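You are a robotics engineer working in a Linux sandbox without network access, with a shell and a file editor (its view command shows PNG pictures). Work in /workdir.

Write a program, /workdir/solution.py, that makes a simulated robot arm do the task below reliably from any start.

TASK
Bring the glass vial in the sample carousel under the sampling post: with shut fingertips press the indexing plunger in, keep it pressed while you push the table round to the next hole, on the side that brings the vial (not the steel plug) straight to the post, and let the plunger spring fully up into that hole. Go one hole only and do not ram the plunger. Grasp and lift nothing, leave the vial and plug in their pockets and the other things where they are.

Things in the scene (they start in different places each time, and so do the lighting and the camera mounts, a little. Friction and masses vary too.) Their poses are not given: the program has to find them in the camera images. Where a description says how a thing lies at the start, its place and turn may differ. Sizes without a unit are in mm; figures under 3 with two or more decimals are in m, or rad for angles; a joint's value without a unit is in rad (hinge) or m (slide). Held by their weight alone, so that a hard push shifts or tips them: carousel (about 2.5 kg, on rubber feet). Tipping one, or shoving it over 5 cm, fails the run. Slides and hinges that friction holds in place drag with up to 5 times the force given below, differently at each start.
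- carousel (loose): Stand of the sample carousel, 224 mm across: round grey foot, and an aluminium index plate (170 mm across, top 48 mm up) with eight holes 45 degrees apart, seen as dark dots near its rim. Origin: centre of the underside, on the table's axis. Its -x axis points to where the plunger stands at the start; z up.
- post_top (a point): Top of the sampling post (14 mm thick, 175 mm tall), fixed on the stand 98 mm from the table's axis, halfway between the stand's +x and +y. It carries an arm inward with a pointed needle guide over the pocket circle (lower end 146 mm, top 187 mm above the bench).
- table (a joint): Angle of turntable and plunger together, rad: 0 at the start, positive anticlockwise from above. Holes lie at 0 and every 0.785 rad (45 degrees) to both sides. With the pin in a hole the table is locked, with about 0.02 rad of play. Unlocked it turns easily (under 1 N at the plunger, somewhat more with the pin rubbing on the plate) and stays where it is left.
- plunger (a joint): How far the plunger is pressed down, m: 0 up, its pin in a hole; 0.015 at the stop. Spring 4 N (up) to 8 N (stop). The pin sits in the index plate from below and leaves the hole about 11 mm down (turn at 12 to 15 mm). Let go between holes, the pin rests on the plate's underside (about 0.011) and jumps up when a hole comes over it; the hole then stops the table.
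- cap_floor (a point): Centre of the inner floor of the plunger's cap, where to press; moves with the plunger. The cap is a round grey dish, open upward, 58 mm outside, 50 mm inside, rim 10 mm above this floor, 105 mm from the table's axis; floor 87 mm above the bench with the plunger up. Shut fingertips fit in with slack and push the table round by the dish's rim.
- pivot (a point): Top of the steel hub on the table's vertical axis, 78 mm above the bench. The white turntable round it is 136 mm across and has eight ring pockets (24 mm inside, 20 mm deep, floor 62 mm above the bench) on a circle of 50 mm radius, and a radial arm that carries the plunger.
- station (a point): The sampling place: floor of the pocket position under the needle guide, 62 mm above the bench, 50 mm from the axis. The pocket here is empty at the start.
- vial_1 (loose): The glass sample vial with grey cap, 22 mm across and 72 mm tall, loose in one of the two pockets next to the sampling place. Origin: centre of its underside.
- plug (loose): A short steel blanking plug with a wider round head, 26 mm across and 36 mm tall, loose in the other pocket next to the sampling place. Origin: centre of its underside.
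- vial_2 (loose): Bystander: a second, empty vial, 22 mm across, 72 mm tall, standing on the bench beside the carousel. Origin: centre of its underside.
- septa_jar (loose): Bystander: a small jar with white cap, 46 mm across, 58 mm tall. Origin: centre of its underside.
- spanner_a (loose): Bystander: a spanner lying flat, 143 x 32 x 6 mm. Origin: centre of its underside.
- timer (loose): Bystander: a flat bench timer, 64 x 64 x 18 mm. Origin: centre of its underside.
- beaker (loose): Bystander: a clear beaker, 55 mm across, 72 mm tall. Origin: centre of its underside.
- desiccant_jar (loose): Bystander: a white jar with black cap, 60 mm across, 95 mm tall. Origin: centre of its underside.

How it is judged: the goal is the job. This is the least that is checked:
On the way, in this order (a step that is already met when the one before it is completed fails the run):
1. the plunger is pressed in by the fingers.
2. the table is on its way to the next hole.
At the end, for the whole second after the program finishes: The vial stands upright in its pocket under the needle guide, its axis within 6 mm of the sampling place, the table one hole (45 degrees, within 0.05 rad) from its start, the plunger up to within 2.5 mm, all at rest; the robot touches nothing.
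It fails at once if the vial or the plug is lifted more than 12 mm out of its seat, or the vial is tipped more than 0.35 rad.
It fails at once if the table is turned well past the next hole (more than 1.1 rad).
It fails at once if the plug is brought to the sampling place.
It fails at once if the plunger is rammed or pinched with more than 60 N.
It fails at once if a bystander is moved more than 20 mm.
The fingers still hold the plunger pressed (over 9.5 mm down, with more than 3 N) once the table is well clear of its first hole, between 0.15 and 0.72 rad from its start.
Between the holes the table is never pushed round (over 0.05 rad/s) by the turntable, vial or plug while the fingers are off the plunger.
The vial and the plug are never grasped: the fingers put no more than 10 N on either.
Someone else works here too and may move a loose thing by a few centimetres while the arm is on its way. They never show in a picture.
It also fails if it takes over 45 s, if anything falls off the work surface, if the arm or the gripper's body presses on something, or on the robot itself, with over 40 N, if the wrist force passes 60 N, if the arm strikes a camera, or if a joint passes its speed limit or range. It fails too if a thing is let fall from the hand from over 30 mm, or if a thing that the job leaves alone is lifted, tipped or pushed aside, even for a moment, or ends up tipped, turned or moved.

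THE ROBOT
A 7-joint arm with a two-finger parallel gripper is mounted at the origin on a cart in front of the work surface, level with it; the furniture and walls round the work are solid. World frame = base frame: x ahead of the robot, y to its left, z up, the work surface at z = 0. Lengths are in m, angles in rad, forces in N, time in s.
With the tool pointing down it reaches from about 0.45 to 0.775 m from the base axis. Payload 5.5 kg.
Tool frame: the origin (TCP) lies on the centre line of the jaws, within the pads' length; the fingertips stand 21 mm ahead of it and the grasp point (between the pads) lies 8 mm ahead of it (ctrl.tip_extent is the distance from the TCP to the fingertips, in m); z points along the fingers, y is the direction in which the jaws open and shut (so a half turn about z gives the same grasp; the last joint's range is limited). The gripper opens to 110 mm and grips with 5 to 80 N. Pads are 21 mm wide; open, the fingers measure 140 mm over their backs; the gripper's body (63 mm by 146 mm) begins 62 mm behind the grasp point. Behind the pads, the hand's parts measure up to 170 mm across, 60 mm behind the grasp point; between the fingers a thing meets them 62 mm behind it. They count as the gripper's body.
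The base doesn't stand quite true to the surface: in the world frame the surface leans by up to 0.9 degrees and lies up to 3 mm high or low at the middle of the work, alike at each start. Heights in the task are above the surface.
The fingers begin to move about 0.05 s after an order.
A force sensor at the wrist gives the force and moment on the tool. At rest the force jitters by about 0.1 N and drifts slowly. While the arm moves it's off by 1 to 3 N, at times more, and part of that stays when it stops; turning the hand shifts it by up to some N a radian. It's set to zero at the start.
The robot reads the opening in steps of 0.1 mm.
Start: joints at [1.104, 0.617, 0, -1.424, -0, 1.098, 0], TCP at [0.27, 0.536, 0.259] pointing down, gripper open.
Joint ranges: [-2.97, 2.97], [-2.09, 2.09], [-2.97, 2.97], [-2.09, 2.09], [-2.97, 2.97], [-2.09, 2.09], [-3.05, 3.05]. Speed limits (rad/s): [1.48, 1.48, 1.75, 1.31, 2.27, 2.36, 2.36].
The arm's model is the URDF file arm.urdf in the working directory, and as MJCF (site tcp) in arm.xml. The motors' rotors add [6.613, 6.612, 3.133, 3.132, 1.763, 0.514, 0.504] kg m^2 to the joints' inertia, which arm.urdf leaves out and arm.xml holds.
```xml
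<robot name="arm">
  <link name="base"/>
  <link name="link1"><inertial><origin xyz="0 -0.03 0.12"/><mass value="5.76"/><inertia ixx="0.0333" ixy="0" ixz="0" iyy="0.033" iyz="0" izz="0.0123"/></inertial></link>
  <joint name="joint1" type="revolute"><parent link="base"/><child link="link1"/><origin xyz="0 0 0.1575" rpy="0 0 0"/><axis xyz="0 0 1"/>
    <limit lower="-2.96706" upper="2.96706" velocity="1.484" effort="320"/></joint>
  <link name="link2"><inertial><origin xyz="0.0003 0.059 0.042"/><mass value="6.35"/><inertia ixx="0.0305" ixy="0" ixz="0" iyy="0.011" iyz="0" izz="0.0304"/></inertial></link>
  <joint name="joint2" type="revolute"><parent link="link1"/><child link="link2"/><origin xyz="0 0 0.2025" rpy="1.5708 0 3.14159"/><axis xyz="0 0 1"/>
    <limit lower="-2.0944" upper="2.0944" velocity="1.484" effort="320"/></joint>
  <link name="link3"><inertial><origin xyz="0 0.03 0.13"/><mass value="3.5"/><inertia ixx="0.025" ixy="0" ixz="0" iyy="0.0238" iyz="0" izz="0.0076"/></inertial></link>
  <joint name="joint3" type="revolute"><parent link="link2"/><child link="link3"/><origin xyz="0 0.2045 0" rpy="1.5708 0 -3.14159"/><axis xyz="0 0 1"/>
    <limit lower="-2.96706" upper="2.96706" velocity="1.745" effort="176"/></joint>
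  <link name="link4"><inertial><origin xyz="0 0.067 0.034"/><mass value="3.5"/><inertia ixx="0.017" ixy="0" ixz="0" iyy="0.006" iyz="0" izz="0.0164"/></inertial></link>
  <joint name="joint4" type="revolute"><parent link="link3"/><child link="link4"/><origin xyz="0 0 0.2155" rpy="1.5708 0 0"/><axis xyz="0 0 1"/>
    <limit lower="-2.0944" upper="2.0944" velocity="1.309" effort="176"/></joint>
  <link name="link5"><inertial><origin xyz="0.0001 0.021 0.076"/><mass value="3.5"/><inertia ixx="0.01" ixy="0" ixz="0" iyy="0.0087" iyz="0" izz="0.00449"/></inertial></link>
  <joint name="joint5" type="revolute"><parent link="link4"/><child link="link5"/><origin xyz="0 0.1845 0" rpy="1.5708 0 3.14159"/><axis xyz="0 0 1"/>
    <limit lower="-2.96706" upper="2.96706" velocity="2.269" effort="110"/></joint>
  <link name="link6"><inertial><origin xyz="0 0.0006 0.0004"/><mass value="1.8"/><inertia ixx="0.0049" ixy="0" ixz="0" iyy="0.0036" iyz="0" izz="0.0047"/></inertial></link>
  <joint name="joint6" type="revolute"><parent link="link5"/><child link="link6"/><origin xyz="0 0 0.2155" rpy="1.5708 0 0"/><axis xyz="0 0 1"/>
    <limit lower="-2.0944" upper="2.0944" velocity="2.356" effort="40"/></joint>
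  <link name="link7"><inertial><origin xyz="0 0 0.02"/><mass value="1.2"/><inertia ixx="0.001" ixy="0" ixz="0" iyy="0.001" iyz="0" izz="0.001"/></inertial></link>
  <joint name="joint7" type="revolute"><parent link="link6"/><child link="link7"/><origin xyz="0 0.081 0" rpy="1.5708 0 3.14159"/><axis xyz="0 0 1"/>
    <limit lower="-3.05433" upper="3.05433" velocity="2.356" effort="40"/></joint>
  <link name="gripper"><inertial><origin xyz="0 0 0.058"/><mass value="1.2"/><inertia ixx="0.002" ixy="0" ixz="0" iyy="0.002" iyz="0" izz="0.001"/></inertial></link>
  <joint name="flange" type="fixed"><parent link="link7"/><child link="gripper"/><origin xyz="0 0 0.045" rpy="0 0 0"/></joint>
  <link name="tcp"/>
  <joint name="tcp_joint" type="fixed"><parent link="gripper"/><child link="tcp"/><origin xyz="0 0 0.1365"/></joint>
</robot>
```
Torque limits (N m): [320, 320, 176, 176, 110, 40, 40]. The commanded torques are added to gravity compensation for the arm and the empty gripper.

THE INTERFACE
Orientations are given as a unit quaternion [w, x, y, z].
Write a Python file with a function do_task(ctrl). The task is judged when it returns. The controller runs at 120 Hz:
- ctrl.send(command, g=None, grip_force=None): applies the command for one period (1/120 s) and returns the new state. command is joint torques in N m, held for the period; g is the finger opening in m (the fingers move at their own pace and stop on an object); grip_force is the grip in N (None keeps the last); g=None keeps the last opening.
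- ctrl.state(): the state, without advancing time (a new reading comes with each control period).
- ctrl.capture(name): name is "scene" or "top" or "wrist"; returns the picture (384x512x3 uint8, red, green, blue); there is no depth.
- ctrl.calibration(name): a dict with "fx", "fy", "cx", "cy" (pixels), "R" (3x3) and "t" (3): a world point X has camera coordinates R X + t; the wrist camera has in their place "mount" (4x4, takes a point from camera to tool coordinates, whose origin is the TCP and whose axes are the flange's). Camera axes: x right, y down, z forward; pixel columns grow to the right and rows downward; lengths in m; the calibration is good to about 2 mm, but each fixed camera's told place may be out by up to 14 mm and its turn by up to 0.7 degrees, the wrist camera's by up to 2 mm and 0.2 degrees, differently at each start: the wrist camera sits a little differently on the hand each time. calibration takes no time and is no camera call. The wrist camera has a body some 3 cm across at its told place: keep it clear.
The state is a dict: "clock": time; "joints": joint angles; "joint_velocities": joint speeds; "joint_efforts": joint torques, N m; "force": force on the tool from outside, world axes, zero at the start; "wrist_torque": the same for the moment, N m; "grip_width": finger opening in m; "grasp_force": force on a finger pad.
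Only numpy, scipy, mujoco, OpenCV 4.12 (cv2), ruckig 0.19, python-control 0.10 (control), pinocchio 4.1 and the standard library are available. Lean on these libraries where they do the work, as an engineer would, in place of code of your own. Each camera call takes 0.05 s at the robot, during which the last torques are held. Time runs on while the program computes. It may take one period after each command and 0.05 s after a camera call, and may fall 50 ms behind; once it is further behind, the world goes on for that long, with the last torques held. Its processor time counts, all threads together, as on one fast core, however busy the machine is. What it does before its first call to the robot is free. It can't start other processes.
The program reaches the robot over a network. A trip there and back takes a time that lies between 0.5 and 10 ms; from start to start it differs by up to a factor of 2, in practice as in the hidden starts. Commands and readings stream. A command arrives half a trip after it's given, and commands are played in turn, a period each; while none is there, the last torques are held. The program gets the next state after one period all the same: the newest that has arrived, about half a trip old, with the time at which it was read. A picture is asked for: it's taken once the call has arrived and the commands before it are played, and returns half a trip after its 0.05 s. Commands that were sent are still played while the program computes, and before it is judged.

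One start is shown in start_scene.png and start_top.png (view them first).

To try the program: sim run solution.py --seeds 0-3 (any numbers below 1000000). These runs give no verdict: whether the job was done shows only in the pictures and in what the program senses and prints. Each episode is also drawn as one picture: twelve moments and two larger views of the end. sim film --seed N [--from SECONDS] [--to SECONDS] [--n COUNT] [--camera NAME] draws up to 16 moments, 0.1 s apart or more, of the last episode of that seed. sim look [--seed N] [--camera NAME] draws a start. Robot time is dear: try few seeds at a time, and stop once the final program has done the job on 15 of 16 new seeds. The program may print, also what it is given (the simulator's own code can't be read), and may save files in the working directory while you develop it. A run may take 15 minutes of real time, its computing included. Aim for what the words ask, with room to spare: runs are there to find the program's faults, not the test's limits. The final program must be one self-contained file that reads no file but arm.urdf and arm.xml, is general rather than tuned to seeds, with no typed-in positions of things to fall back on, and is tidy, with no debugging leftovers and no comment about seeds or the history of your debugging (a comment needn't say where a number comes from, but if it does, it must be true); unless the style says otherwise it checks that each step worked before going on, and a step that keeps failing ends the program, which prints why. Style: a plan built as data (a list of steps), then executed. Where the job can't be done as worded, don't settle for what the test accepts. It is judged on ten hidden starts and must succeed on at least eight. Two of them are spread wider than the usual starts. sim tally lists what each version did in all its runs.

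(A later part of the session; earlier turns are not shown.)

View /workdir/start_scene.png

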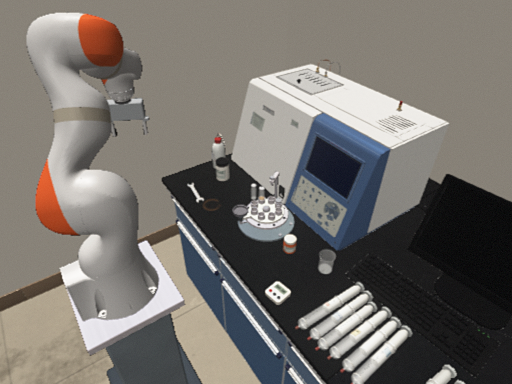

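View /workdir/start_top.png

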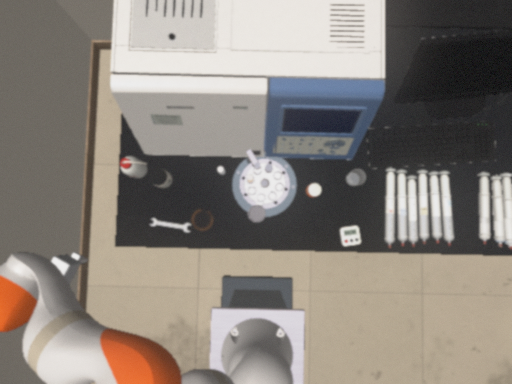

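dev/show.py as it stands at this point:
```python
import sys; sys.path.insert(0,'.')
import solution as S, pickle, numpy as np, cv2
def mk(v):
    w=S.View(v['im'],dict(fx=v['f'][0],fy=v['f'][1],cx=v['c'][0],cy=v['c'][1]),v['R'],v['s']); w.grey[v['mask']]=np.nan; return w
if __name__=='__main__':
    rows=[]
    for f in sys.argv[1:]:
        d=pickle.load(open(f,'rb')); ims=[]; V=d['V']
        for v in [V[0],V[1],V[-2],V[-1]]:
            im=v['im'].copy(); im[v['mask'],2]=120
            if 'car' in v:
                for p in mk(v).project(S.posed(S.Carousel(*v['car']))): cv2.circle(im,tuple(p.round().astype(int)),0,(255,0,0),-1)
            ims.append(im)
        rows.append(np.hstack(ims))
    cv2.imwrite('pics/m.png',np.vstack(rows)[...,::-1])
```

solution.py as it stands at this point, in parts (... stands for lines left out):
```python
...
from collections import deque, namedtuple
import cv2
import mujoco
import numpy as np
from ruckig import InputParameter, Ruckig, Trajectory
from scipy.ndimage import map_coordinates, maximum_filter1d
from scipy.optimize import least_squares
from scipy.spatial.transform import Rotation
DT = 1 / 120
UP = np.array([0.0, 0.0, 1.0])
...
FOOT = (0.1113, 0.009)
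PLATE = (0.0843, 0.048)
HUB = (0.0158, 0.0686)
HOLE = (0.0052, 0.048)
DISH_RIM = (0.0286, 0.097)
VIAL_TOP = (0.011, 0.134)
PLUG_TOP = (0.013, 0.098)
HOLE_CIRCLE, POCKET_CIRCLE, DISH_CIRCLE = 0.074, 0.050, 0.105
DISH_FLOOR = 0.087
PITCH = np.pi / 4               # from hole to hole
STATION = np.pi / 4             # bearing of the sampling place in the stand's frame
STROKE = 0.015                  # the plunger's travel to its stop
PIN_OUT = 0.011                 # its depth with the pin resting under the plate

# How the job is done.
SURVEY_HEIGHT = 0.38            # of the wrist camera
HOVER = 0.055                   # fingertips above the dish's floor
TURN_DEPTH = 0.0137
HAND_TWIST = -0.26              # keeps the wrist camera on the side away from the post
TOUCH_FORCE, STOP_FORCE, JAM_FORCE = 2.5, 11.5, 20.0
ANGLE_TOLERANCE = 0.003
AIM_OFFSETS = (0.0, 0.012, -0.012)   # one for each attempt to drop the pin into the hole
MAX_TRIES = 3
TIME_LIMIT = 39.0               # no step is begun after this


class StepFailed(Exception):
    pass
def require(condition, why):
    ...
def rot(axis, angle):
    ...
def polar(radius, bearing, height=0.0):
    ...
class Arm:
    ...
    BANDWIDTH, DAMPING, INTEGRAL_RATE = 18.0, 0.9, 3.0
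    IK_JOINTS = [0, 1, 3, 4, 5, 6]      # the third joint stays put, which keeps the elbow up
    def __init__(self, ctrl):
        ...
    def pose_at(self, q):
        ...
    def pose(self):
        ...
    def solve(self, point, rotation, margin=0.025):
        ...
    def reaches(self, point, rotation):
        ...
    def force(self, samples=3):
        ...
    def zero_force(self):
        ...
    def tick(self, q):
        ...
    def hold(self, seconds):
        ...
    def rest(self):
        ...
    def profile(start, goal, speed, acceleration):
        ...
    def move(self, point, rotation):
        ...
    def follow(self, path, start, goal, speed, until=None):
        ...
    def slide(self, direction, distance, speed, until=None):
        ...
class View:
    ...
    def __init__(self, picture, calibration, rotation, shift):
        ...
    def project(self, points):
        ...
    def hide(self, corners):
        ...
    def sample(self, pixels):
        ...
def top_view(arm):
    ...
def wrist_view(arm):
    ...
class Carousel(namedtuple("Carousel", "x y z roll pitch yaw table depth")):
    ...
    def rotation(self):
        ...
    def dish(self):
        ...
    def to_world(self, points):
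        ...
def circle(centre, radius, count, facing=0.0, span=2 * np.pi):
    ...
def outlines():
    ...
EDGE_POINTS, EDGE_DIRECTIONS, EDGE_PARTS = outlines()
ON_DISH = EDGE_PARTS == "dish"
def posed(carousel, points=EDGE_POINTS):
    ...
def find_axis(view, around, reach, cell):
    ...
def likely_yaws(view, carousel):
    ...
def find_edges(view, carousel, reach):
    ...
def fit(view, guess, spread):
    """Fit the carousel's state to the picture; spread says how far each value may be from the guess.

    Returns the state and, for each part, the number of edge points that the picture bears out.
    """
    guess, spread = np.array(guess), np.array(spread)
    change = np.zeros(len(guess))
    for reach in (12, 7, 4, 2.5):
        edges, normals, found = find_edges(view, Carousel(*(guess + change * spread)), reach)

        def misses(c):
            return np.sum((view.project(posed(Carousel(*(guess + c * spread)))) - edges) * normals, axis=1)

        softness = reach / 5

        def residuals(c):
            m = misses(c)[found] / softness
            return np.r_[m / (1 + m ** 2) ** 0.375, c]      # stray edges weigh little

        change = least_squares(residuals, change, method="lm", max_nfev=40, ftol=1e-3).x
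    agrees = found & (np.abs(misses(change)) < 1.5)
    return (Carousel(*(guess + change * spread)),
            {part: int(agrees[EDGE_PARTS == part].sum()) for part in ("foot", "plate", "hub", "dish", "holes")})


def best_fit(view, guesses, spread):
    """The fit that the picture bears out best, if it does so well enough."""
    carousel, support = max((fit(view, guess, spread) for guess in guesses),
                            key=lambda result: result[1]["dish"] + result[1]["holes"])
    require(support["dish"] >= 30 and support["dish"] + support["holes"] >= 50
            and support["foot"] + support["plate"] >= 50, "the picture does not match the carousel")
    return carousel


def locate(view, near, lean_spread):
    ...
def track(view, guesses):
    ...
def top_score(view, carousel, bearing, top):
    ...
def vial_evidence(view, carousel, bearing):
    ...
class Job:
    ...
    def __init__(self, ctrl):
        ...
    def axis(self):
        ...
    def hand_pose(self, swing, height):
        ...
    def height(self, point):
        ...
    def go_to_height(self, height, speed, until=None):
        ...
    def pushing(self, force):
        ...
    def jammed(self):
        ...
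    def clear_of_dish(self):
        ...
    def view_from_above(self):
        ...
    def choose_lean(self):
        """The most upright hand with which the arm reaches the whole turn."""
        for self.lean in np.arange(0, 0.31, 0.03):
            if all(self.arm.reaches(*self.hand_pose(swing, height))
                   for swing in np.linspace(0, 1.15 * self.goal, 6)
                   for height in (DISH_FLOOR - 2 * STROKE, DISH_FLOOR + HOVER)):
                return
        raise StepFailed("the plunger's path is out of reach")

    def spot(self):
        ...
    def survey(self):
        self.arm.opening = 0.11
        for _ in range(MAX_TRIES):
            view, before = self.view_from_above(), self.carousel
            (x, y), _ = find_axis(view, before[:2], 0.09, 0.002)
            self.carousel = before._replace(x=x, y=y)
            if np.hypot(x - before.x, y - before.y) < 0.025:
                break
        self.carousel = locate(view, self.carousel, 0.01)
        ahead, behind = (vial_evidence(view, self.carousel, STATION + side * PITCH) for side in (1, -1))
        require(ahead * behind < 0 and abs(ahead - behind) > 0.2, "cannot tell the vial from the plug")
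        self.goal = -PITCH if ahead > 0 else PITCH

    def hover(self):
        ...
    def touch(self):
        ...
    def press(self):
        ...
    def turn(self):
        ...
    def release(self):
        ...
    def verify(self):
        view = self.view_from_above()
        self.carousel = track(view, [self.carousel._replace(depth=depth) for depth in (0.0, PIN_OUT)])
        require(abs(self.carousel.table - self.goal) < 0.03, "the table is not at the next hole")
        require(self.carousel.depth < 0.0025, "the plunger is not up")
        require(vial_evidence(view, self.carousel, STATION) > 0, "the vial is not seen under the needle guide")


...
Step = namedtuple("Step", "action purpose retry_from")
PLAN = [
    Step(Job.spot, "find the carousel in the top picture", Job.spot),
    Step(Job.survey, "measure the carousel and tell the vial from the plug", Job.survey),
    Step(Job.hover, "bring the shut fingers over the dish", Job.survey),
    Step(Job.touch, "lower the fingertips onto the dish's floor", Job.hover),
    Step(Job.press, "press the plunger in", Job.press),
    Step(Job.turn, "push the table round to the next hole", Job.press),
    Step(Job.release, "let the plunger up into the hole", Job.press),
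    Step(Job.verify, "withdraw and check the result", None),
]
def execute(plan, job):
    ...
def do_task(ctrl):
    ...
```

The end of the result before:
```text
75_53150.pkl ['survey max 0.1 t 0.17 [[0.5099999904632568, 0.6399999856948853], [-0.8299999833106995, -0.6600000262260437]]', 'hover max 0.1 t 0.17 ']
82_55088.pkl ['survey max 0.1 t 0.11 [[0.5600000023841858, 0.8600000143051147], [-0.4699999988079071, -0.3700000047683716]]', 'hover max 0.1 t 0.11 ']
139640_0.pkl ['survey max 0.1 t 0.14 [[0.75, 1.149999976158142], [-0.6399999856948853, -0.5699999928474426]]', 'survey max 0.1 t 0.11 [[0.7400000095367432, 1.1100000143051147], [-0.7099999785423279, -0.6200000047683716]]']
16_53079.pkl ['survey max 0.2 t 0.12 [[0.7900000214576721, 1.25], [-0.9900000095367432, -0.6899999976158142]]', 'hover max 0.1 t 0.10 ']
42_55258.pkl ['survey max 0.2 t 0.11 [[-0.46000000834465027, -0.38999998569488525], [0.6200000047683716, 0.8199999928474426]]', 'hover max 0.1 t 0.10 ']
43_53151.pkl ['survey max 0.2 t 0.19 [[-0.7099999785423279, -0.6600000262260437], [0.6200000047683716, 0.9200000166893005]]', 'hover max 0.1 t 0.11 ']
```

```bash
cd /workdir; cat solution.py dev/hooks.py > dev/dbg.py
sed -e 's/^AIM_OFFSETS = (0.0, 0.012/AIM_OFFSETS = (-0.04, 0.012/' -e 's/np.arange(0, 0.31, 0.03)/np.arange(0.18, 0.31, 0.03)/' dev/dbg.py > dev/f1.py
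cp dev/dbg.py dev/f2.py; cat >> dev/f2.py <<'E'
_n={}
def _inj(f,name,dx,dy,dyaw,move):
    def g(job):
        f(job)
        if name not in _n:
            _n[name]=1; c=job.carousel; job.carousel=c._replace(x=c.x+dx,y=c.y+dy,yaw=c.yaw+dyaw)
            if move: job.arm.move(*job.hand_pose(0.0, DISH_FLOOR + HOVER)); job.arm.hold(.3)
    return g
_m={s.action:s.action for s in PLAN}
_m[PLAN[1].action]=_inj(PLAN[1].action,'s',0.0,-0.04,0.1,False); _m[PLAN[2].action]=_inj(PLAN[2].action,'h',0.0,0.025,0,True)
PLAN=[Step(_m[s.action],s.purpose,_m.get(s.retry_from)) for s in PLAN]
E
sim run dev/f1.py --seeds 7; sim run dev/f2.py --seeds 8
```

```text
seed 7: ran (24.02 s, 0.26 s of it while the program computed)
  peaks (forces smoothed over 0.04 s; joint_speed as a share of its limit): {'wrist_N': 11.53, 'joint_speed': 0.61}
  printed:
         locate [538.1, 193.0, 6.0, 7.9, -2.4, -163.3, 1.9, 0.0] [89, 92, 36, 69, 77]
         pocket 1.57 vial 0.69 plug -0.13
         pocket 0.00 vial 0.01 plug 0.74
         locate [538.0, 193.5, 5.3, 7.9, -2.5, -161.9, 0.0, 0.0] [50, 42, 19, 48, 22]
         track table -0.0014 depth -0.0 xy 538.1 193.5 yaw -0.1614 [47, 36, 18, 40, 21]
      touch t=8.8 Fxy 0.8 Fz -1.0..3.2 floor 88.1 swing 0.0000 lean 0.18
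      press t=11.7 Fxy 1.4 Fz 1.8..12.3 floor 87.7 swing 0.0000 lean 0.18
         track table -0.7165 depth 14.4 xy 537.9 193.5 yaw -0.1629 [35, 27, 15, 41, 15]
         track table -0.7468 depth 14.5 xy 537.8 193.5 yaw -0.1613 [34, 27, 15, 41, 13]
      turn t=15.8 Fxy 5.3 Fz 6.0..7.4 floor 87.7 swing -0.7443 lean 0.18
      release t=18.2 Fxy 5.9 Fz -0.5..7.1 floor 87.7 swing -0.7443 lean 0.18
         track table -0.7635 depth 0.2 xy 538.0 193.0 yaw -0.1624 [93, 91, 36, 80, 94]
         pocket 0.79 vial 0.43 plug -0.07
    Done: table at -0.763 rad, plunger 0.2 mm down
    data/r_17992141044_53805.pkl
seed 7 drawn, picture: /workdir/pics/film_10_7.png
1 run
seed 8: ran (31.56 s, 0.23 s of it while the program computed)
  peaks (forces smoothed over 0.04 s; joint_speed as a share of its limit): {'wrist_N': 11.86, 'joint_speed': 0.61}
  printed:
         locate [526.5, 96.4, 5.1, 7.1, -3.3, 169.8, 2.1, 0.0] [97, 86, 36, 69, 75]
         pocket 1.57 vial 0.17 plug 0.67
         pocket 0.00 vial 0.57 plug -0.11
         locate [526.7, 96.8, 4.4, 7.1, -3.3, 170.4, -0.8, 0.0] [49, 40, 15, 53, 32]
         locate [526.6, 96.7, 4.8, 7.1, -3.4, 169.7, -0.0, -0.0] [58, 48, 25, 52, 26]
      touch t=9.0 Fxy 0.8 Fz -0.6..1.3 floor None swing 0.0000 lean 0.03
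    Trying again to lower the fingertips onto the dish's floor: the picture does not match the carousel
         locate [526.5, 96.8, 5.0, 7.1, -3.4, 170.7, -0.7, 0.0] [61, 52, 27, 66, 33]
         locate [526.6, 96.7, 4.8, 7.1, -3.5, 169.0, 0.7, -0.0] [58, 48, 27, 52, 26]
         track table -0.0014 depth -0.1 xy 526.5 96.8 yaw 0.1704 [52, 43, 17, 52, 25]
      touch t=16.5 Fxy 1.2 Fz -0.5..3.3 floor 86.0 swing 0.0000 lean 0.03
      press t=19.4 Fxy 2.4 Fz 2.1..13.3 floor 85.8 swing 0.0000 lean 0.03
         track table 0.7516 depth 13.4 xy 527.2 97.2 yaw 0.1697 [44, 38, 14, 52, 23]
         track table 0.7816 depth 13.6 xy 527.2 97.2 yaw 0.1704 [46, 37, 14, 52, 20]
         track table 0.7841 depth 13.5 xy 527.2 97.2 yaw 0.1710 [46, 37, 14, 52, 21]
      turn t=24.4 Fxy 8.1 Fz 6.3..7.8 floor 85.8 swing 0.7923 lean 0.03
      release t=26.8 Fxy 7.2 Fz -0.5..7.4 floor 85.8 swing 0.7923 lean 0.03
         track table 0.7877 depth 0.5 xy 526.5 96.3 yaw 0.1697 [85, 89, 36, 74, 87]
         pocket 0.79 vial 0.36 plug -0.07
    Done: table at +0.788 rad, plunger 0.5 mm down
    data/r_17992141475_52654.pkl
seed 8 drawn, picture: /workdir/pics/film_11_8.png
1 run
```

```bash
cd /workdir; python - <<'E'
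import sys; sys.path[:0]=['.','dev']
import solution as S, pickle, numpy as np, glob
from show import mk
rng=np.random.default_rng(0); good=[];bad=[]
for f in sorted(glob.glob('data/r_*')):
    for v in pickle.load(open(f,'rb'))['V']:
        if 'car' not in v: continue
        w=mk(v); c=S.Carousel(*v['car']); s=v['support']; good.append((s['dish'],s['dish']+s['holes'],s['foot']+s['plate']))
        for k in range(8):
            g=c._replace(yaw=c.yaw+rng.uniform(.15,6.1)) if k<4 else c._replace(table=c.table+rng.choice([-1,1])*rng.uniform(.1,.3))
            r,s=S.fit(w,g,S.Carousel(0.01, 0.01, 0.01, 2e-4,2e-4,0.1,0.005,1e-4) if k<4 else S.Carousel(0.003, 0.003, 0.003, 2e-4, 2e-4,0.002,0.1,0.002))
            if np.linalg.norm(r.dish-c.dish)>.003: bad.append((s['dish'],s['dish']+s['holes'],k>=4))
print('good min',np.min(good,0)); print(len(bad),sorted(bad)[::-1][:15])
E
```

```text
good min [40 54 61]
353 [(28, 108, True), (27, 109, True), (26, 110, True), (26, 101, True), (24, 111, True), (23, 110, True), (22, 113, True), (22, 113, True), (22, 98, True), (22, 98, True), (19, 103, True), (18, 109, True), (18, 52, True), (17, 52, True), (17, 51, True)]
```

```bash
cd /workdir; python - <<'E'
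s=open('solution.py').read()
def rep(a,b):
    global s
    assert s.count(a)==1,a
    s=s.replace(a,b)
rep('''    require(support["dish"] >= 30 and support["dish"] + support["holes"] >= 50
            and support["foot"] + support["plate"] >= 50, "the picture does not match the carousel")''','''    require(support["dish"] >= 32 and support["foot"] + support["plate"] >= 40,
            "the picture does not match the carousel")''')
rep("AIM_OFFSETS = (0.0, 0.012, -0.012)","AIM_OFFSETS = (0.0, 0.025, -0.025)")
rep("find_axis(view, before[:2], 0.09, 0.002)","find_axis(view, before[:2], 0.12, 0.002)")
rep("abs(self.carousel.table - self.goal) < 0.03","abs(self.carousel.table - self.goal) < 0.035")
rep('''    """Fit the carousel's state to the picture; spread says how far each value may be from the guess.''','''    """Fit the carousel's state to the picture; spread says how uncertain each value of the guess is.''')
open('solution.py','w').write(s)
E
cat solution.py dev/hooks.py > dev/dbg.py
sed -e 's/^AIM_OFFSETS = (0.0, 0.025/AIM_OFFSETS = (-0.09, 0.025/' -e 's/np.arange(0, 0.31, 0.03)/np.arange(0.18, 0.31, 0.03)/' dev/dbg.py > dev/f1.py; sim run dev/f1.py --seeds 6; sed -n '/^class Job/,$p' solution.py
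```

```text
seed 6: ran (30.27 s, 0.13 s of it while the program computed)
  peaks (forces smoothed over 0.04 s; joint_speed as a share of its limit): {'wrist_N': 11.35, 'joint_speed': 0.61}
  printed:
         locate [552.6, -53.3, 4.9, 8.8, -3.0, -74.7, 1.8, 0.0] [96, 89, 36, 80, 76]
         pocket 1.57 vial 0.16 plug 0.68
         pocket 0.00 vial 0.59 plug -0.09
         locate [552.5, -52.9, 4.6, 8.8, -3.1, -74.7, 0.3, 0.0] [56, 40, 19, 57, 21]
         track table -0.0001 depth -0.0 xy 552.4 -52.9 yaw -0.0742 [47, 37, 18, 52, 20]
      touch t=9.3 Fxy 0.6 Fz -0.8..2.9 floor 86.9 swing 0.0000 lean 0.18
      press t=12.3 Fxy 1.2 Fz 1.9..12.4 floor 86.5 swing 0.0000 lean 0.18
         track table 0.6653 depth 14.1 xy 553.6 -52.3 yaw -0.0744 [35, 30, 12, 51, 26]
         track table 0.6915 depth 14.0 xy 553.6 -52.3 yaw -0.0730 [34, 28, 12, 51, 24]
         track table 0.6965 depth 14.0 xy 553.6 -52.3 yaw -0.0735 [35, 28, 12, 51, 23]
      turn t=16.9 Fxy 8.7 Fz 6.1..7.6 floor 86.5 swing 0.6991 lean 0.18
      release t=18.5 Fxy 8.3 Fz -0.5..7.2 floor 86.5 swing 0.6991 lean 0.18
    Trying again to let the plunger up into the hole: the pin did not drop into the hole
      press t=21.1 Fxy 1.6 Fz -0.4..12.4 floor 86.6 swing 0.6991 lean 0.18
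         track table 0.7793 depth 13.9 xy 553.8 -52.2 yaw -0.0741 [34, 26, 12, 52, 13]
         track table 0.8105 depth 13.8 xy 553.9 -52.1 yaw -0.0742 [35, 27, 11, 52, 12]
      turn t=23.1 Fxy 2.1 Fz 6.5..7.5 floor 86.6 swing 0.8141 lean 0.18
      release t=25.5 Fxy 4.0 Fz -0.3..7.1 floor 86.6 swing 0.8141 lean 0.18
         track table 0.8053 depth 0.7 xy 552.5 -53.3 yaw -0.0744 [86, 91, 36, 75, 80]
         pocket 0.79 vial 0.41 plug -0.09
    Done: table at +0.805 rad, plunger 0.7 mm down
    data/r_17992142527_55258.pkl
seed 6 drawn, picture: /workdir/pics/film_12_6.png
1 run
class Job:
    """The steps, and what they have learnt so far. A step that did not work raises StepFailed."""

    def __init__(self, ctrl):
        self.arm = Arm(ctrl)
        self.carousel = None
        self.goal = None        # table angle that brings the vial to the post
        self.lean = 0.0         # of the hand towards the table's axis
        self.floor = None       # fingertips' height over the stand when they touch the raised plunger
        self.swing = 0.0        # how far the hand has gone round the table's axis
        self.missed = 0         # times the pin has not dropped in

    @property
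    def axis(self):
        return self.carousel.rotation @ UP

    def hand_pose(self, swing, height):
        """Fingertips on the dish's circle; the hand turns with the table, so it need not slip in the dish."""
        rotation = (self.carousel.rotation @ rot("z", swing) @ rot("y", self.lean)
                    @ rot("z", HAND_TWIST) @ rot("y", np.pi))
        return self.carousel.to_world(polar(DISH_CIRCLE, np.pi + swing, height)), rotation

    def height(self, point):
        return (point - self.carousel[:3]) @ self.axis

    def go_to_height(self, height, speed, until=None):
        now = self.height(self.arm.pose_at(self.arm.q_ref)[0])
        return self.arm.slide(self.axis, height - now, speed, until)

    def pushing(self, force):
        return lambda: self.arm.force() @ self.axis > force

    def jammed(self):
        return np.linalg.norm(self.arm.force()) > JAM_FORCE

    def clear_of_dish(self):
        """Lift the fingers straight out, if they are below the hovering height."""
        if self.carousel is not None and self.height(self.arm.pose()[0]) < DISH_FLOOR + HOVER - 0.005:
            self.go_to_height(DISH_FLOOR + HOVER, 0.05)

    def view_from_above(self):
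        """A wrist picture of the whole carousel, taken a little from the side so that heights show."""
        self.clear_of_dish()
        rotation = rot("x", 0.22) @ rot("y", np.pi - 0.12)
        camera = np.array(self.arm.ctrl.calibration("wrist")["mount"])[:3, 3] - self.arm.ctrl.tip_extent * UP
        tip = np.array([self.carousel.x, self.carousel.y - 0.09, SURVEY_HEIGHT]) - rotation @ camera
        points = [tip + (outward, 0, 0) for outward in np.arange(0, 0.07, 0.01)]
        self.arm.move(next((p for p in points if self.arm.reaches(p, rotation)), tip), rotation)
        return wrist_view(self.arm)

    def choose_lean(self):
        """The most upright hand with which the arm reaches the whole turn."""
        for self.lean in np.arange(0, 0.31, 0.03):
            if all(self.arm.reaches(*self.hand_pose(swing, height))
                   for swing in np.linspace(0, 1.15 * self.goal, 6)
                   for height in (DISH_FLOOR - 2 * STROKE, DISH_FLOOR + HOVER)):
                return
        raise StepFailed("the plunger's path is out of reach")

    def spot(self):
        (x, y), score = find_axis(top_view(self.arm), (0.6, 0.0), 0.35, 0.003)
        require(score > 0.6, "no carousel in the top picture")
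        self.carousel = Carousel(x, y, 0, 0, 0, 0, 0, 0)

    def survey(self):
        self.arm.opening = 0.11
        for _ in range(MAX_TRIES):
            view, before = self.view_from_above(), self.carousel
            (x, y), _ = find_axis(view, before[:2], 0.12, 0.002)
            self.carousel = before._replace(x=x, y=y)
            if np.hypot(x - before.x, y - before.y) < 0.025:
                break
        self.carousel = locate(view, self.carousel, 0.01)
        ahead, behind = (vial_evidence(view, self.carousel, STATION + side * PITCH) for side in (1, -1))
        require(ahead * behind < 0 and abs(ahead - behind) > 0.2, "cannot tell the vial from the plug")
        self.goal = -PITCH if ahead > 0 else PITCH

    def hover(self):
        self.arm.opening = 0.0
        self.clear_of_dish()
        for _ in range(MAX_TRIES):
            before = self.carousel
            self.choose_lean()
            self.arm.move(*self.hand_pose(0.0, DISH_FLOOR + HOVER))
            self.carousel = locate(wrist_view(self.arm), before, 2e-4)
            if np.linalg.norm(self.carousel.dish - before.dish) < 0.005:
                break
        else:
            raise StepFailed("the carousel does not stay put")
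        self.arm.move(*self.hand_pose(0.0, DISH_FLOOR + HOVER))
        self.arm.hold(0.3)
        require(self.arm.state["grip_width"] < 0.003, "the fingers did not shut")

    def touch(self):
        self.arm.zero_force()
        require(not self.go_to_height(DISH_FLOOR + 0.016, 0.04, self.pushing(2 * TOUCH_FORCE)),
                "met something above the dish")
        carousel = track(wrist_view(self.arm), [self.carousel])
        require(np.linalg.norm(carousel.dish - self.carousel.dish) < 0.004, "the dish is no longer under the fingers")
        self.arm.zero_force()
        require(self.go_to_height(DISH_FLOOR - 0.008, 0.01, self.pushing(TOUCH_FORCE)), "felt no dish")
        self.floor = self.height(self.arm.pose()[0])
        require(self.floor < DISH_FLOOR + 0.007, "met the dish's rim instead of its floor")

    def press(self):
        """Feel gently for the stop, which shows that the pin is out, and ease back from it."""
        self.go_to_height(self.floor - PIN_OUT, 0.015, self.pushing(STOP_FORCE))
        stopped = self.go_to_height(self.floor - STROKE - 0.004, 0.005, self.pushing(STOP_FORCE))
        depth = self.floor - self.height(self.arm.pose()[0])
        require(stopped and abs(depth - STROKE) < 0.0025,
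                f"the plunger did not reach its stop ({1000 * depth:.1f} mm down)")
        self.floor += STROKE - depth
        self.go_to_height(self.floor - TURN_DEPTH, 0.008)
        self.arm.hold(0.2)

    def turn(self):
        """Push the table most of the way, then close in on the hole by what the camera measures."""
        aim = self.goal + np.sign(self.goal) * AIM_OFFSETS[self.missed]
        table = self.carousel.table
        for _ in range(6):
            step = aim - table
            if abs(step) > 0.1:
                step -= 0.03 * np.sign(step)
            start = self.swing
            self.swing, jammed = self.arm.follow(lambda s: self.hand_pose(s, self.floor - TURN_DEPTH),
                                                 start, start + step, 0.3, self.jammed)
            expected = self.carousel._replace(table=table + self.swing - start, depth=TURN_DEPTH)
            lagging = expected._replace(table=expected.table - 0.06 * np.sign(step))
            table = track(wrist_view(self.arm), [expected, lagging]).table
            self.carousel = self.carousel._replace(table=table)
            require(not jammed, "the table does not turn freely")
            require(abs(table - self.swing) < 0.13, "the table does not follow the fingers")
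            if abs(aim - table) < ANGLE_TOLERANCE:
                return
        raise StepFailed(f"the table stays {aim - table:+.3f} rad from the hole")

    def release(self):
        """With the pin in the hole the plunger follows the fingers up; otherwise its force vanishes."""
        self.arm.hold(0.2)
        pressed = self.arm.force(20) @ self.axis
        self.go_to_height(self.floor - 0.006, 0.012)
        self.arm.hold(0.3)
        if pressed - self.arm.force(20) @ self.axis > 4.8:
            self.missed += 1
            raise StepFailed("the pin did not drop into the hole")
        self.go_to_height(self.floor + 0.003, 0.02)

    def verify(self):
        view = self.view_from_above()
        self.carousel = track(view, [self.carousel._replace(depth=depth) for depth in (0.0, PIN_OUT)])
        require(abs(self.carousel.table - self.goal) < 0.035, "the table is not at the next hole")
        require(self.carousel.depth < 0.0025, "the plunger is not up")
        require(vial_evidence(view, self.carousel, STATION) > 0, "the vial is not seen under the needle guide")


# A failed step sends the plan back to the step `retry_from`, or ends the program if that is None.
Step = namedtuple("Step", "action purpose retry_from")

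PLAN = [
    Step(Job.spot, "find the carousel in the top picture", Job.spot),
    Step(Job.survey, "measure the carousel and tell the vial from the plug", Job.survey),
    Step(Job.hover, "bring the shut fingers over the dish", Job.survey),
    Step(Job.touch, "lower the fingertips onto the dish's floor", Job.hover),
    Step(Job.press, "press the plunger in", Job.press),
    Step(Job.turn, "push the table round to the next hole", Job.press),
    Step(Job.release, "let the plunger up into the hole", Job.press),
    Step(Job.verify, "withdraw and check the result", None),
]


def execute(plan, job):
    """Run the plan. Returns None if every step worked, or else why it was given up."""
    actions = [step.action for step in plan]
    failures = [0] * len(plan)
    index = 0
    while index < len(plan):
        step = plan[index]
        if job.arm.state["clock"] > TIME_LIMIT:
            return f"no time left to {step.purpose}"
        try:
            step.action(job)
            index += 1
        except StepFailed as why:
            failures[index] += 1
            if step.retry_from is None or failures[index] == MAX_TRIES:
                return f"could not {step.purpose}: {why}"
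            print(f"Trying again to {step.purpose}: {why}")
            job.arm.hold(0.1)
            index = actions.index(step.retry_from)
    return None


def do_task(ctrl):
    job = Job(ctrl)
    why = execute(PLAN, job)
    if why is None:
        print(f"Done: table at {job.carousel.table:+.3f} rad, plunger {1000 * job.carousel.depth:.1f} mm down")
    else:
        print(f"Gave up: {why}")
        job.clear_of_dish()
    job.arm.rest()
```

```bash
cd /workdir; python - <<'E'
s=open('solution.py').read()
def rep(a,b):
    global s
    assert s.count(a)==1,a
    s=s.replace(a,b)
rep('''                return
        raise StepFailed(f"the table stays {aim - table:+.3f} rad from the hole")''','''                break
        require(abs(aim - table) < PLAY, f"the table stays {aim - table:+.3f} rad from the hole")''')
rep("ANGLE_TOLERANCE = 0.003","ANGLE_TOLERANCE = 0.005")
rep("STROKE = 0.015  ","PLAY = 0.02                     # of the table with the pin in a hole\nSTROKE = 0.015  ")
rep("abs(self.carousel.table - self.goal) < 0.035","abs(self.carousel.table - self.goal) < 1.5 * PLAY")
open('solution.py','w').write(s)
E
sim run solution.py --seeds 100-107
```

```text
seed 100: ran (23.77 s, 0.06 s of it while the program computed)
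  peaks (forces smoothed over 0.04 s; joint_speed as a share of its limit): {'wrist_N': 11.84, 'joint_speed': 0.61}
  printed:
    Done: table at +0.785 rad, plunger -0.2 mm down
seed 101: ran (24.62 s, 0.08 s of it while the program computed)
  peaks (forces smoothed over 0.04 s; joint_speed as a share of its limit): {'wrist_N': 11.97, 'joint_speed': 0.61}
  printed:
    Done: table at -0.780 rad, plunger 0.3 mm down
seed 102: ran (24.53 s, 0.17 s of it while the program computed)
  peaks (forces smoothed over 0.04 s; joint_speed as a share of its limit): {'wrist_N': 11.83, 'joint_speed': 0.61}
  printed:
    Done: table at -0.781 rad, plunger 0.2 mm down
seed 103: ran (24.08 s, 0.12 s of it while the program computed)
  peaks (forces smoothed over 0.04 s; joint_speed as a share of its limit): {'wrist_N': 11.95, 'joint_speed': 0.61}
  printed:
    Done: table at +0.786 rad, plunger 0.7 mm down
seed 104: ran (23.58 s, 0.1 s of it while the program computed)
  peaks (forces smoothed over 0.04 s; joint_speed as a share of its limit): {'wrist_N': 12.17, 'joint_speed': 0.61}
  printed:
    Done: table at +0.786 rad, plunger -0.4 mm down
seed 105: ran (25.51 s, 0.14 s of it while the program computed)
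  peaks (forces smoothed over 0.04 s; joint_speed as a share of its limit): {'wrist_N': 12.07, 'joint_speed': 0.61}
  printed:
    Done: table at -0.781 rad, plunger 0.4 mm down
seed 106: ran (23.49 s, 0.14 s of it while the program computed)
  peaks (forces smoothed over 0.04 s; joint_speed as a share of its limit): {'wrist_N': 12.11, 'joint_speed': 0.61}
  printed:
    Done: table at +0.785 rad, plunger 0.6 mm down
seed 107: ran (24.53 s, 0.17 s of it while the program computed)
  peaks (forces smoothed over 0.04 s; joint_speed as a share of its limit): {'wrist_N': 11.99, 'joint_speed': 0.61}
  printed:
    Done: table at -0.780 rad, plunger 0.0 mm down
seed 100 drawn, picture: /workdir/pics/film_20_100.png
seed 101 drawn, picture: /workdir/pics/film_20_101.png
seed 102 drawn, picture: /workdir/pics/film_20_102.png
seed 103 drawn, picture: /workdir/pics/film_20_103.png
seed 104 drawn, picture: /workdir/pics/film_20_104.png
seed 105 drawn, picture: /workdir/pics/film_20_105.png
seed 106 drawn, picture: /workdir/pics/film_20_106.png
seed 107 drawn, picture: /workdir/pics/film_20_107.png
8 run
```

```bash
cd /workdir; sim run solution.py --seeds 108-115 | grep -v drawn; python - <<'E'
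import cv2,glob,numpy as np
ims=[]
for s in range(100,116):
    im=cv2.imread(glob.glob(f'pics/film_*_{s}.png')[0])[675:1015,:500].copy(); cv2.putText(im,str(s),(430,330),0,.8,(0,255,255),2); ims.append(im)
cv2.imwrite('pics/m.png',np.vstack([np.hstack(ims[i:i+4]) for i in range(0,16,4)]))
E
```

View /workdir/pics/m.png

```text
seed 108: ran (24.67 s, 0.05 s of it while the program computed)
  peaks (forces smoothed over 0.04 s; joint_speed as a share of its limit): {'wrist_N': 11.84, 'joint_speed': 0.61}
  printed:
    Done: table at -0.781 rad, plunger 0.4 mm down
seed 109: ran (23.35 s, 0.12 s of it while the program computed)
  peaks (forces smoothed over 0.04 s; joint_speed as a share of its limit): {'wrist_N': 12.02, 'joint_speed': 0.61}
  printed:
    Done: table at +0.783 rad, plunger 0.9 mm down
seed 110: ran (23.49 s, 0.13 s of it while the program computed)
  peaks (forces smoothed over 0.04 s; joint_speed as a share of its limit): {'wrist_N': 12.05, 'joint_speed': 0.61}
  printed:
    Done: table at +0.786 rad, plunger -0.5 mm down
seed 111: ran (23.56 s, 0.14 s of it while the program computed)
  peaks (forces smoothed over 0.04 s; joint_speed as a share of its limit): {'wrist_N': 11.87, 'joint_speed': 0.61}
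  printed:
    Done: table at +0.781 rad, plunger 0.7 mm down
seed 112: ran (23.57 s, 0.17 s of it while the program computed)
  peaks (forces smoothed over 0.04 s; joint_speed as a share of its limit): {'wrist_N': 11.79, 'joint_speed': 0.61}
  printed:
    Done: table at +0.786 rad, plunger 0.2 mm down
seed 113: ran (24.41 s, 0.07 s of it while the program computed)
  peaks (forces smoothed over 0.04 s; joint_speed as a share of its limit): {'wrist_N': 12.18, 'joint_speed': 0.61}
  printed:
    Done: table at -0.781 rad, plunger 0.5 mm down
seed 114: ran (23.38 s, 0.15 s of it while the program computed)
  peaks (forces smoothed over 0.04 s; joint_speed as a share of its limit): {'wrist_N': 12.56, 'joint_speed': 0.61}
  printed:
    Done: table at +0.783 rad, plunger 0.5 mm down
seed 115: ran (23.63 s, 0.14 s of it while the program computed)
  peaks (forces smoothed over 0.04 s; joint_speed as a share of its limit): {'wrist_N': 11.94, 'joint_speed': 0.61}
  printed:
    Done: table at -0.780 rad, plunger 0.7 mm down
8 run
```

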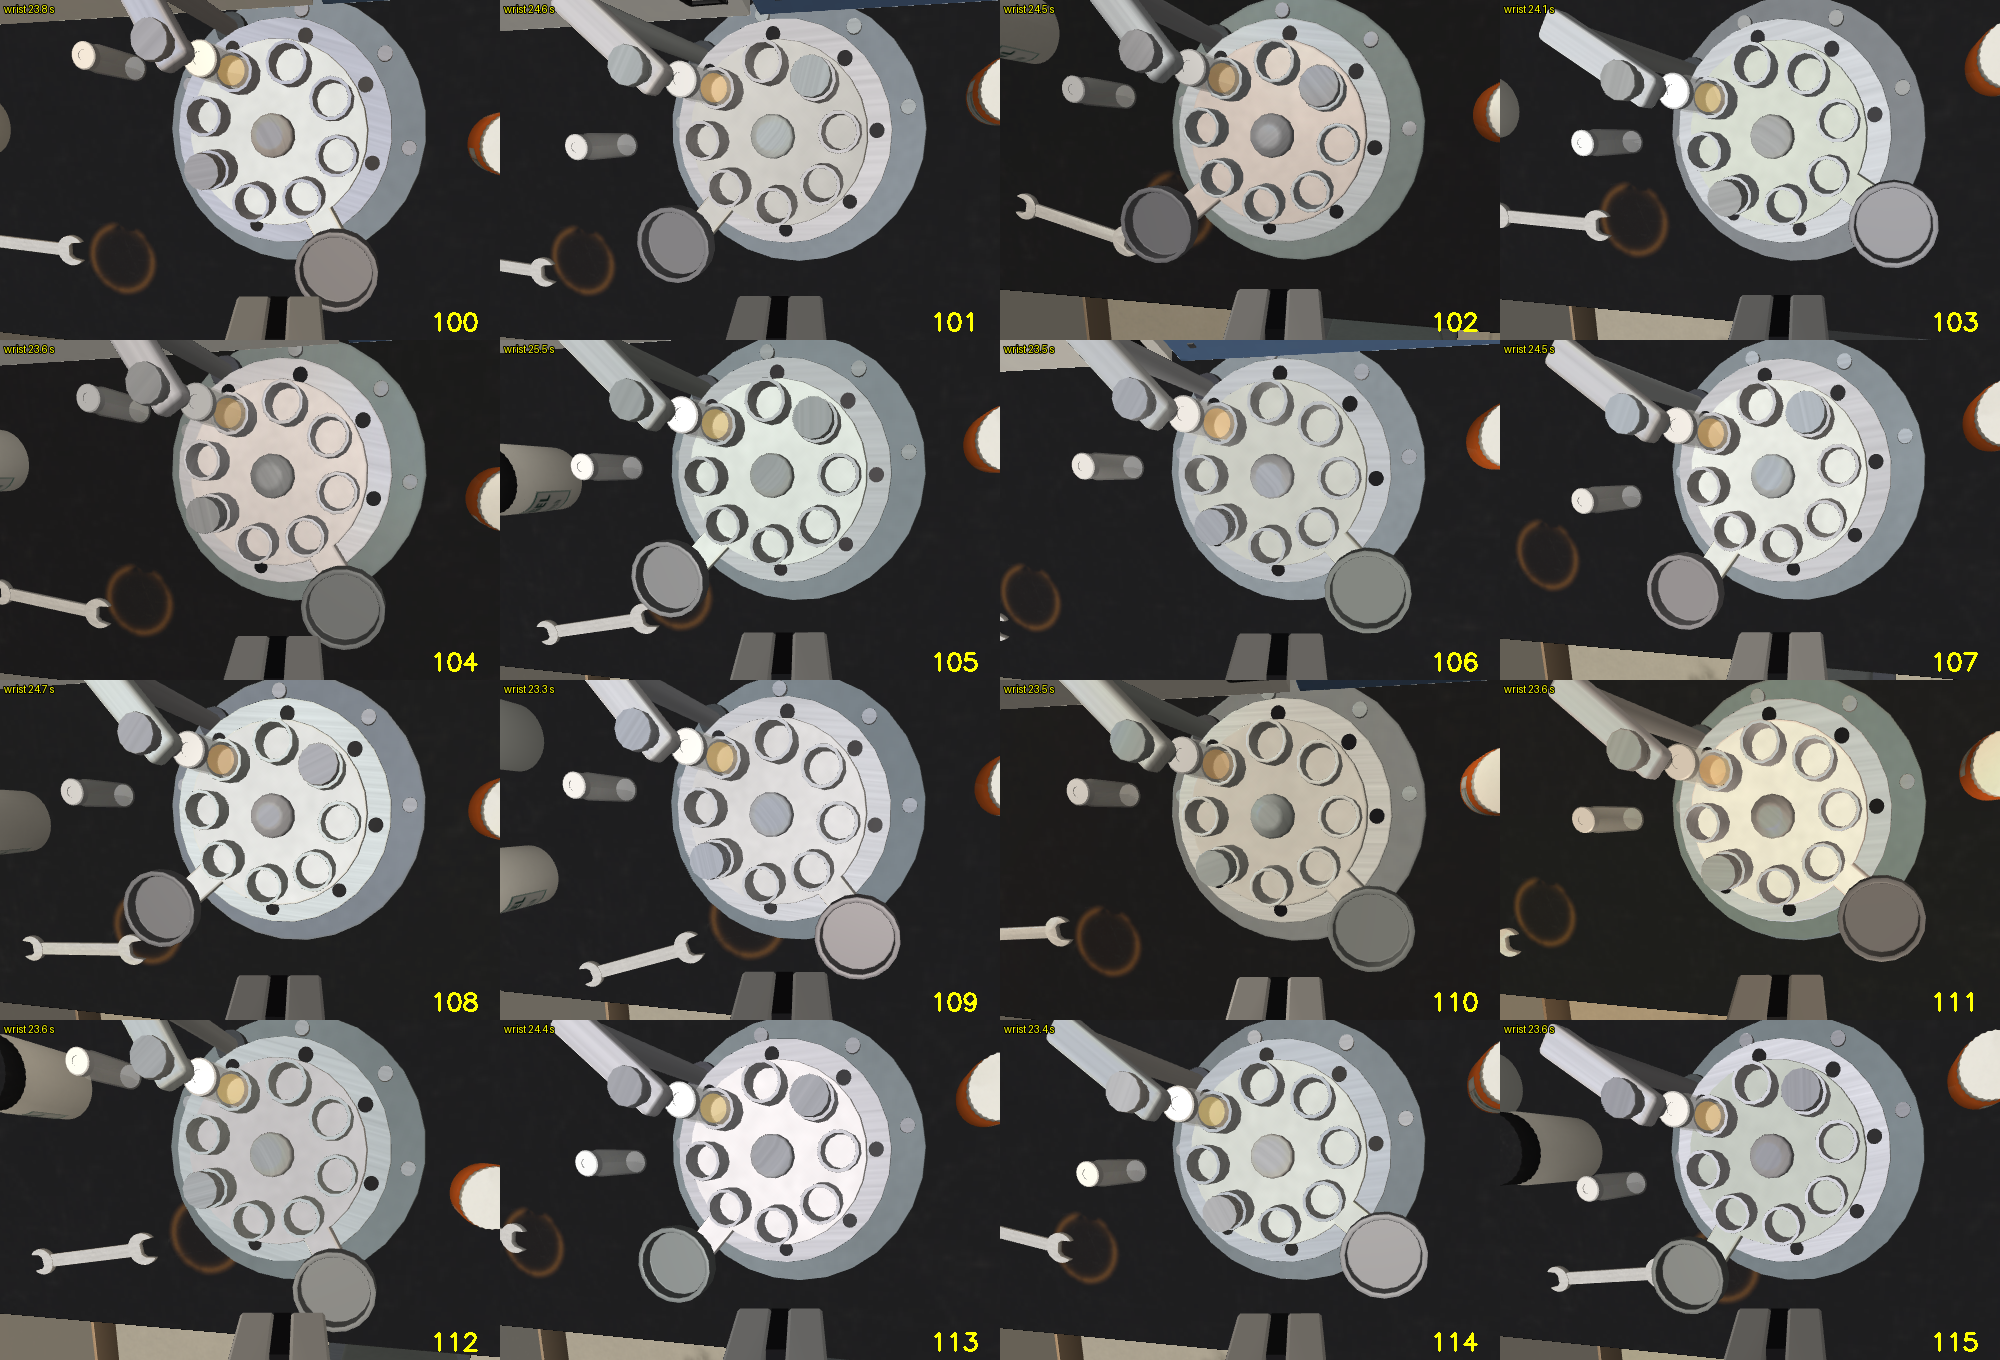

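```bash
cd /workdir; for s in $(seq 100 115); do sim film --seed $s --n 2 --camera scene; done > dev/films.txt; head -3 dev/films.txt; python - <<'E'
import cv2,re,numpy as np
fs=re.findall(r'/workdir/\S+png',open('dev/films.txt').read()); out=[]
for f in fs:
    im=cv2.imread(f); h=im.shape[0]; w=h*4//3
    a,b=im[:,:w],im[:,w:2*w]; d=np.abs(a.astype(int)-b).max(2)>30
    o=a.copy(); o[d]=(o[d]*.4+np.array([0,0,150])).astype('u1'); out.append(cv2.resize(o[int(h*.3):int(h*.85),int(w*.3):int(w*.75)],(460,420)))
print(im.shape); cv2.imwrite('pics/m.png',np.vstack([np.hstack(out[i:i+4]) for i in range(0,16,4)]))
E
sim tally
```

View /workdir/pics/m.png

```text
picture: /workdir/pics/part_0_100.png
picture: /workdir/pics/part_1_101.png
picture: /workdir/pics/part_2_102.png
(450, 1200, 3)
version 1, dev/cal.py: 1 runs, on seeds 0; peak wrist force 0 N, highest fall 0 mm, largest shift of a thing to be left alone 0 mm
version 2, dev/g1.py: 2 runs, on seeds 0-1; peak wrist force 3 N, highest fall 0 mm, largest shift of a thing to be left alone 0 mm
version 3, dev/dbg.py: 2 runs, on seeds 2-3; peak wrist force 12 N, highest fall 0 mm, largest shift of a thing to be left alone 0 mm
version 4, dev/dbg.py: 4 runs, on seeds 4-7; peak wrist force 12 N, highest fall 0 mm, largest shift of a thing to be left alone 0 mm
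version 5, dev/f1.py: 1 runs, on seeds 7; peak wrist force 12 N, highest fall 0 mm, largest shift of a thing to be left alone 0 mm
version 6, dev/f2.py: 1 runs, on seeds 8; peak wrist force 12 N, highest fall 0 mm, largest shift of a thing to be left alone 0 mm
version 7, dev/f1.py: 1 runs, on seeds 6; peak wrist force 11 N, highest fall 0 mm, largest shift of a thing to be left alone 0 mm
version 8, solution.py as it stands: 16 runs, on seeds 100-115; peak wrist force 13 N, highest fall 0 mm, largest shift of a thing to be left alone 0 mm
```

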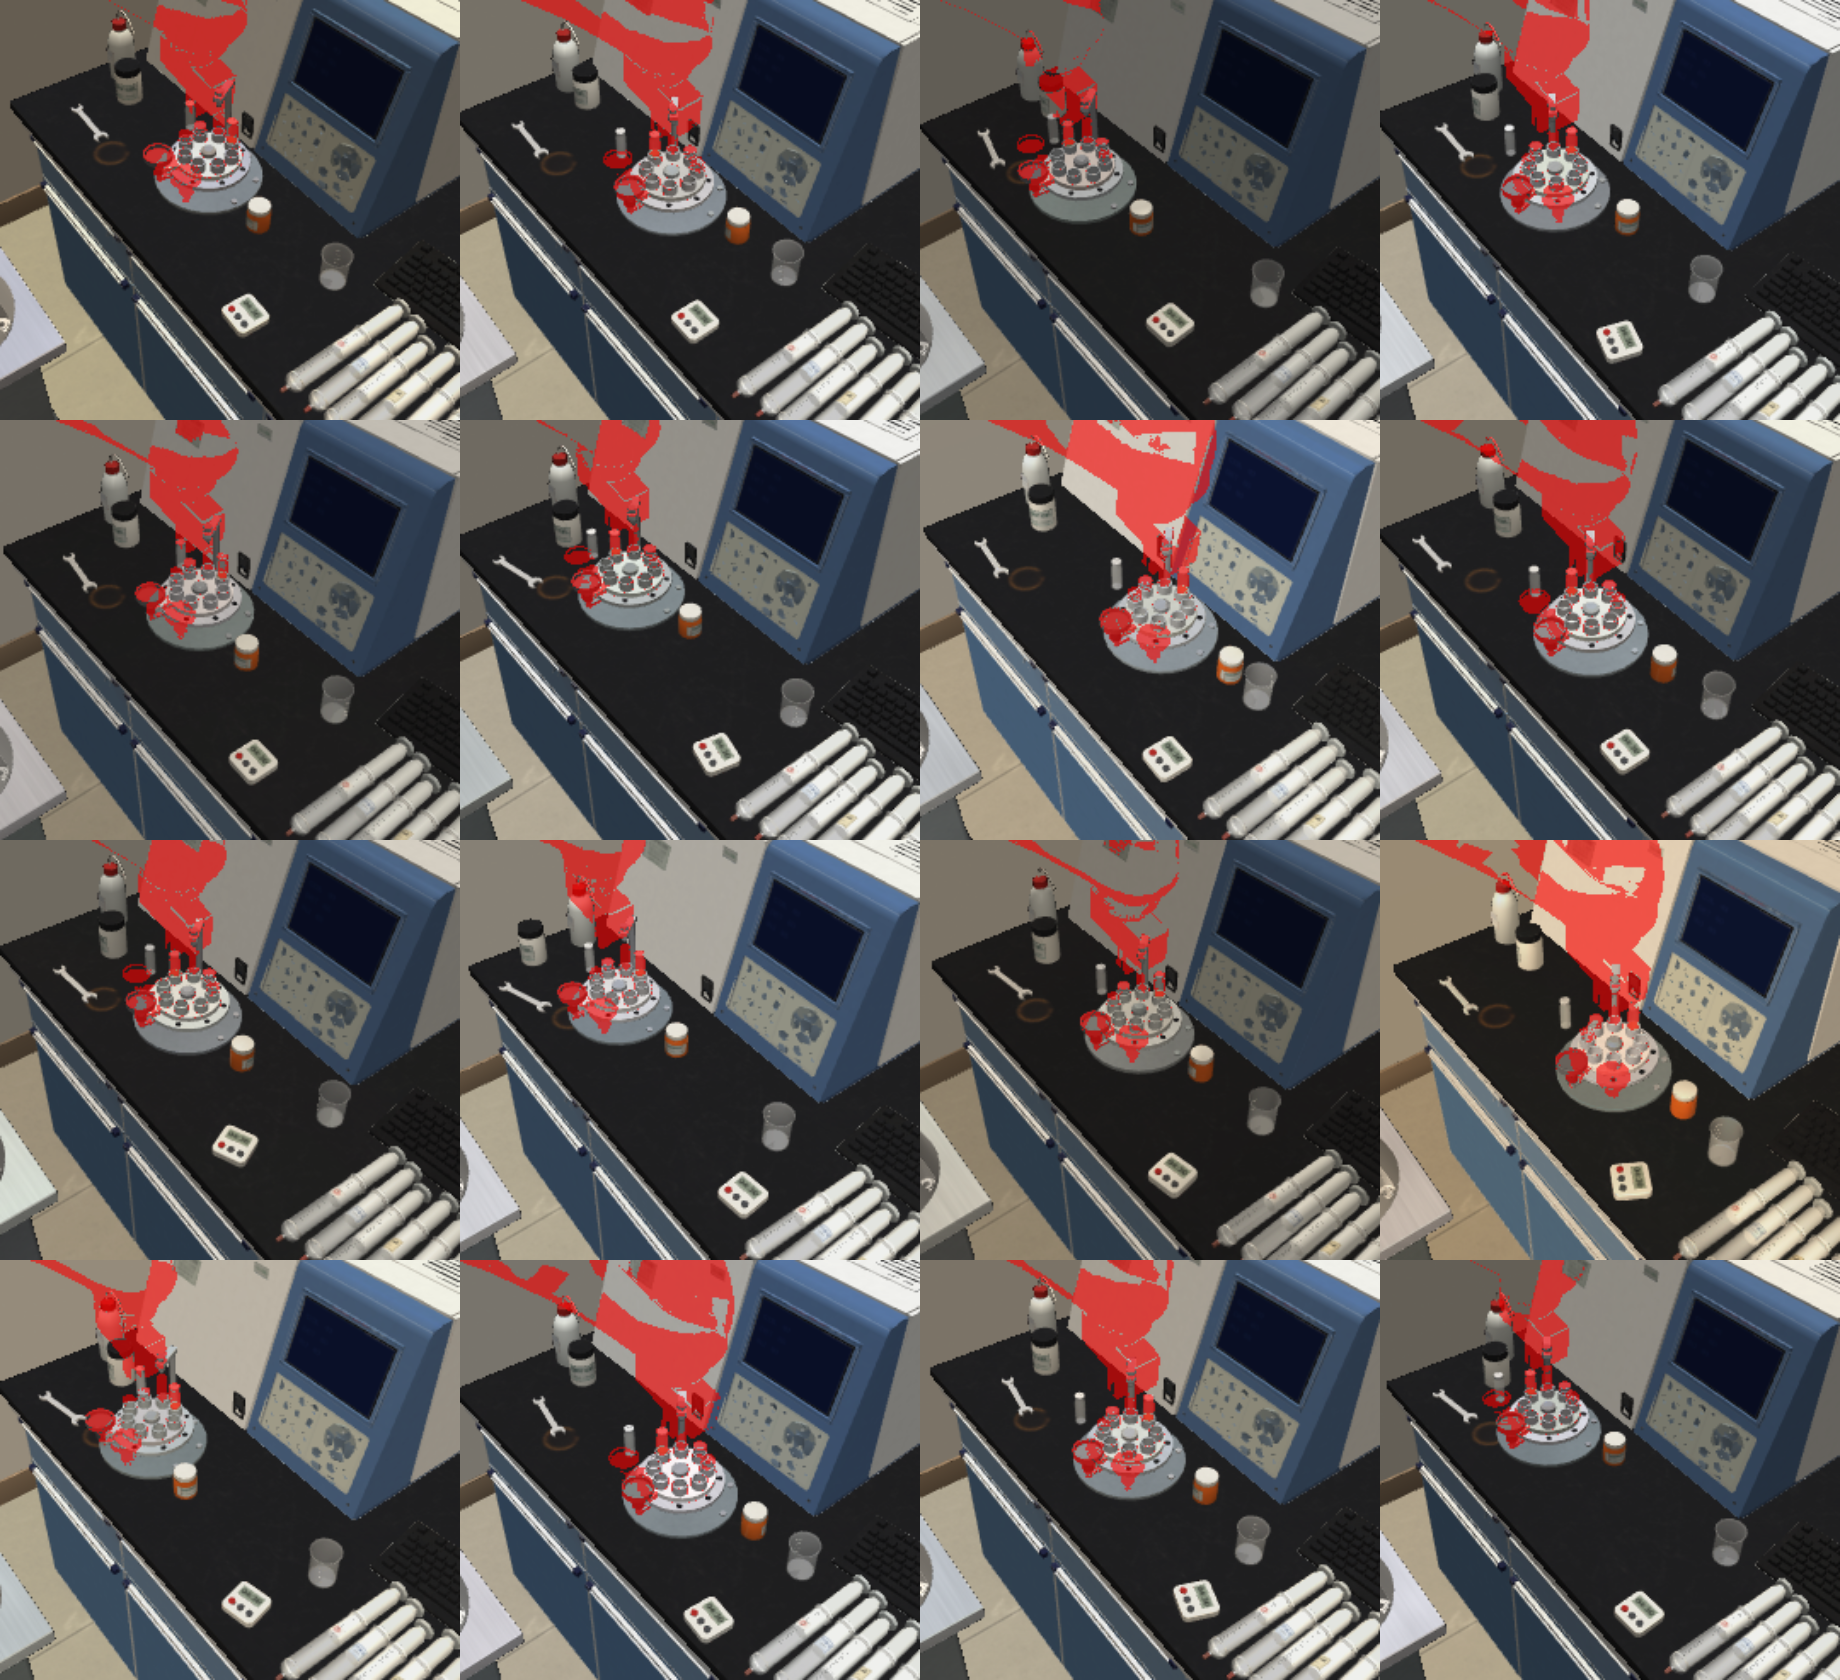

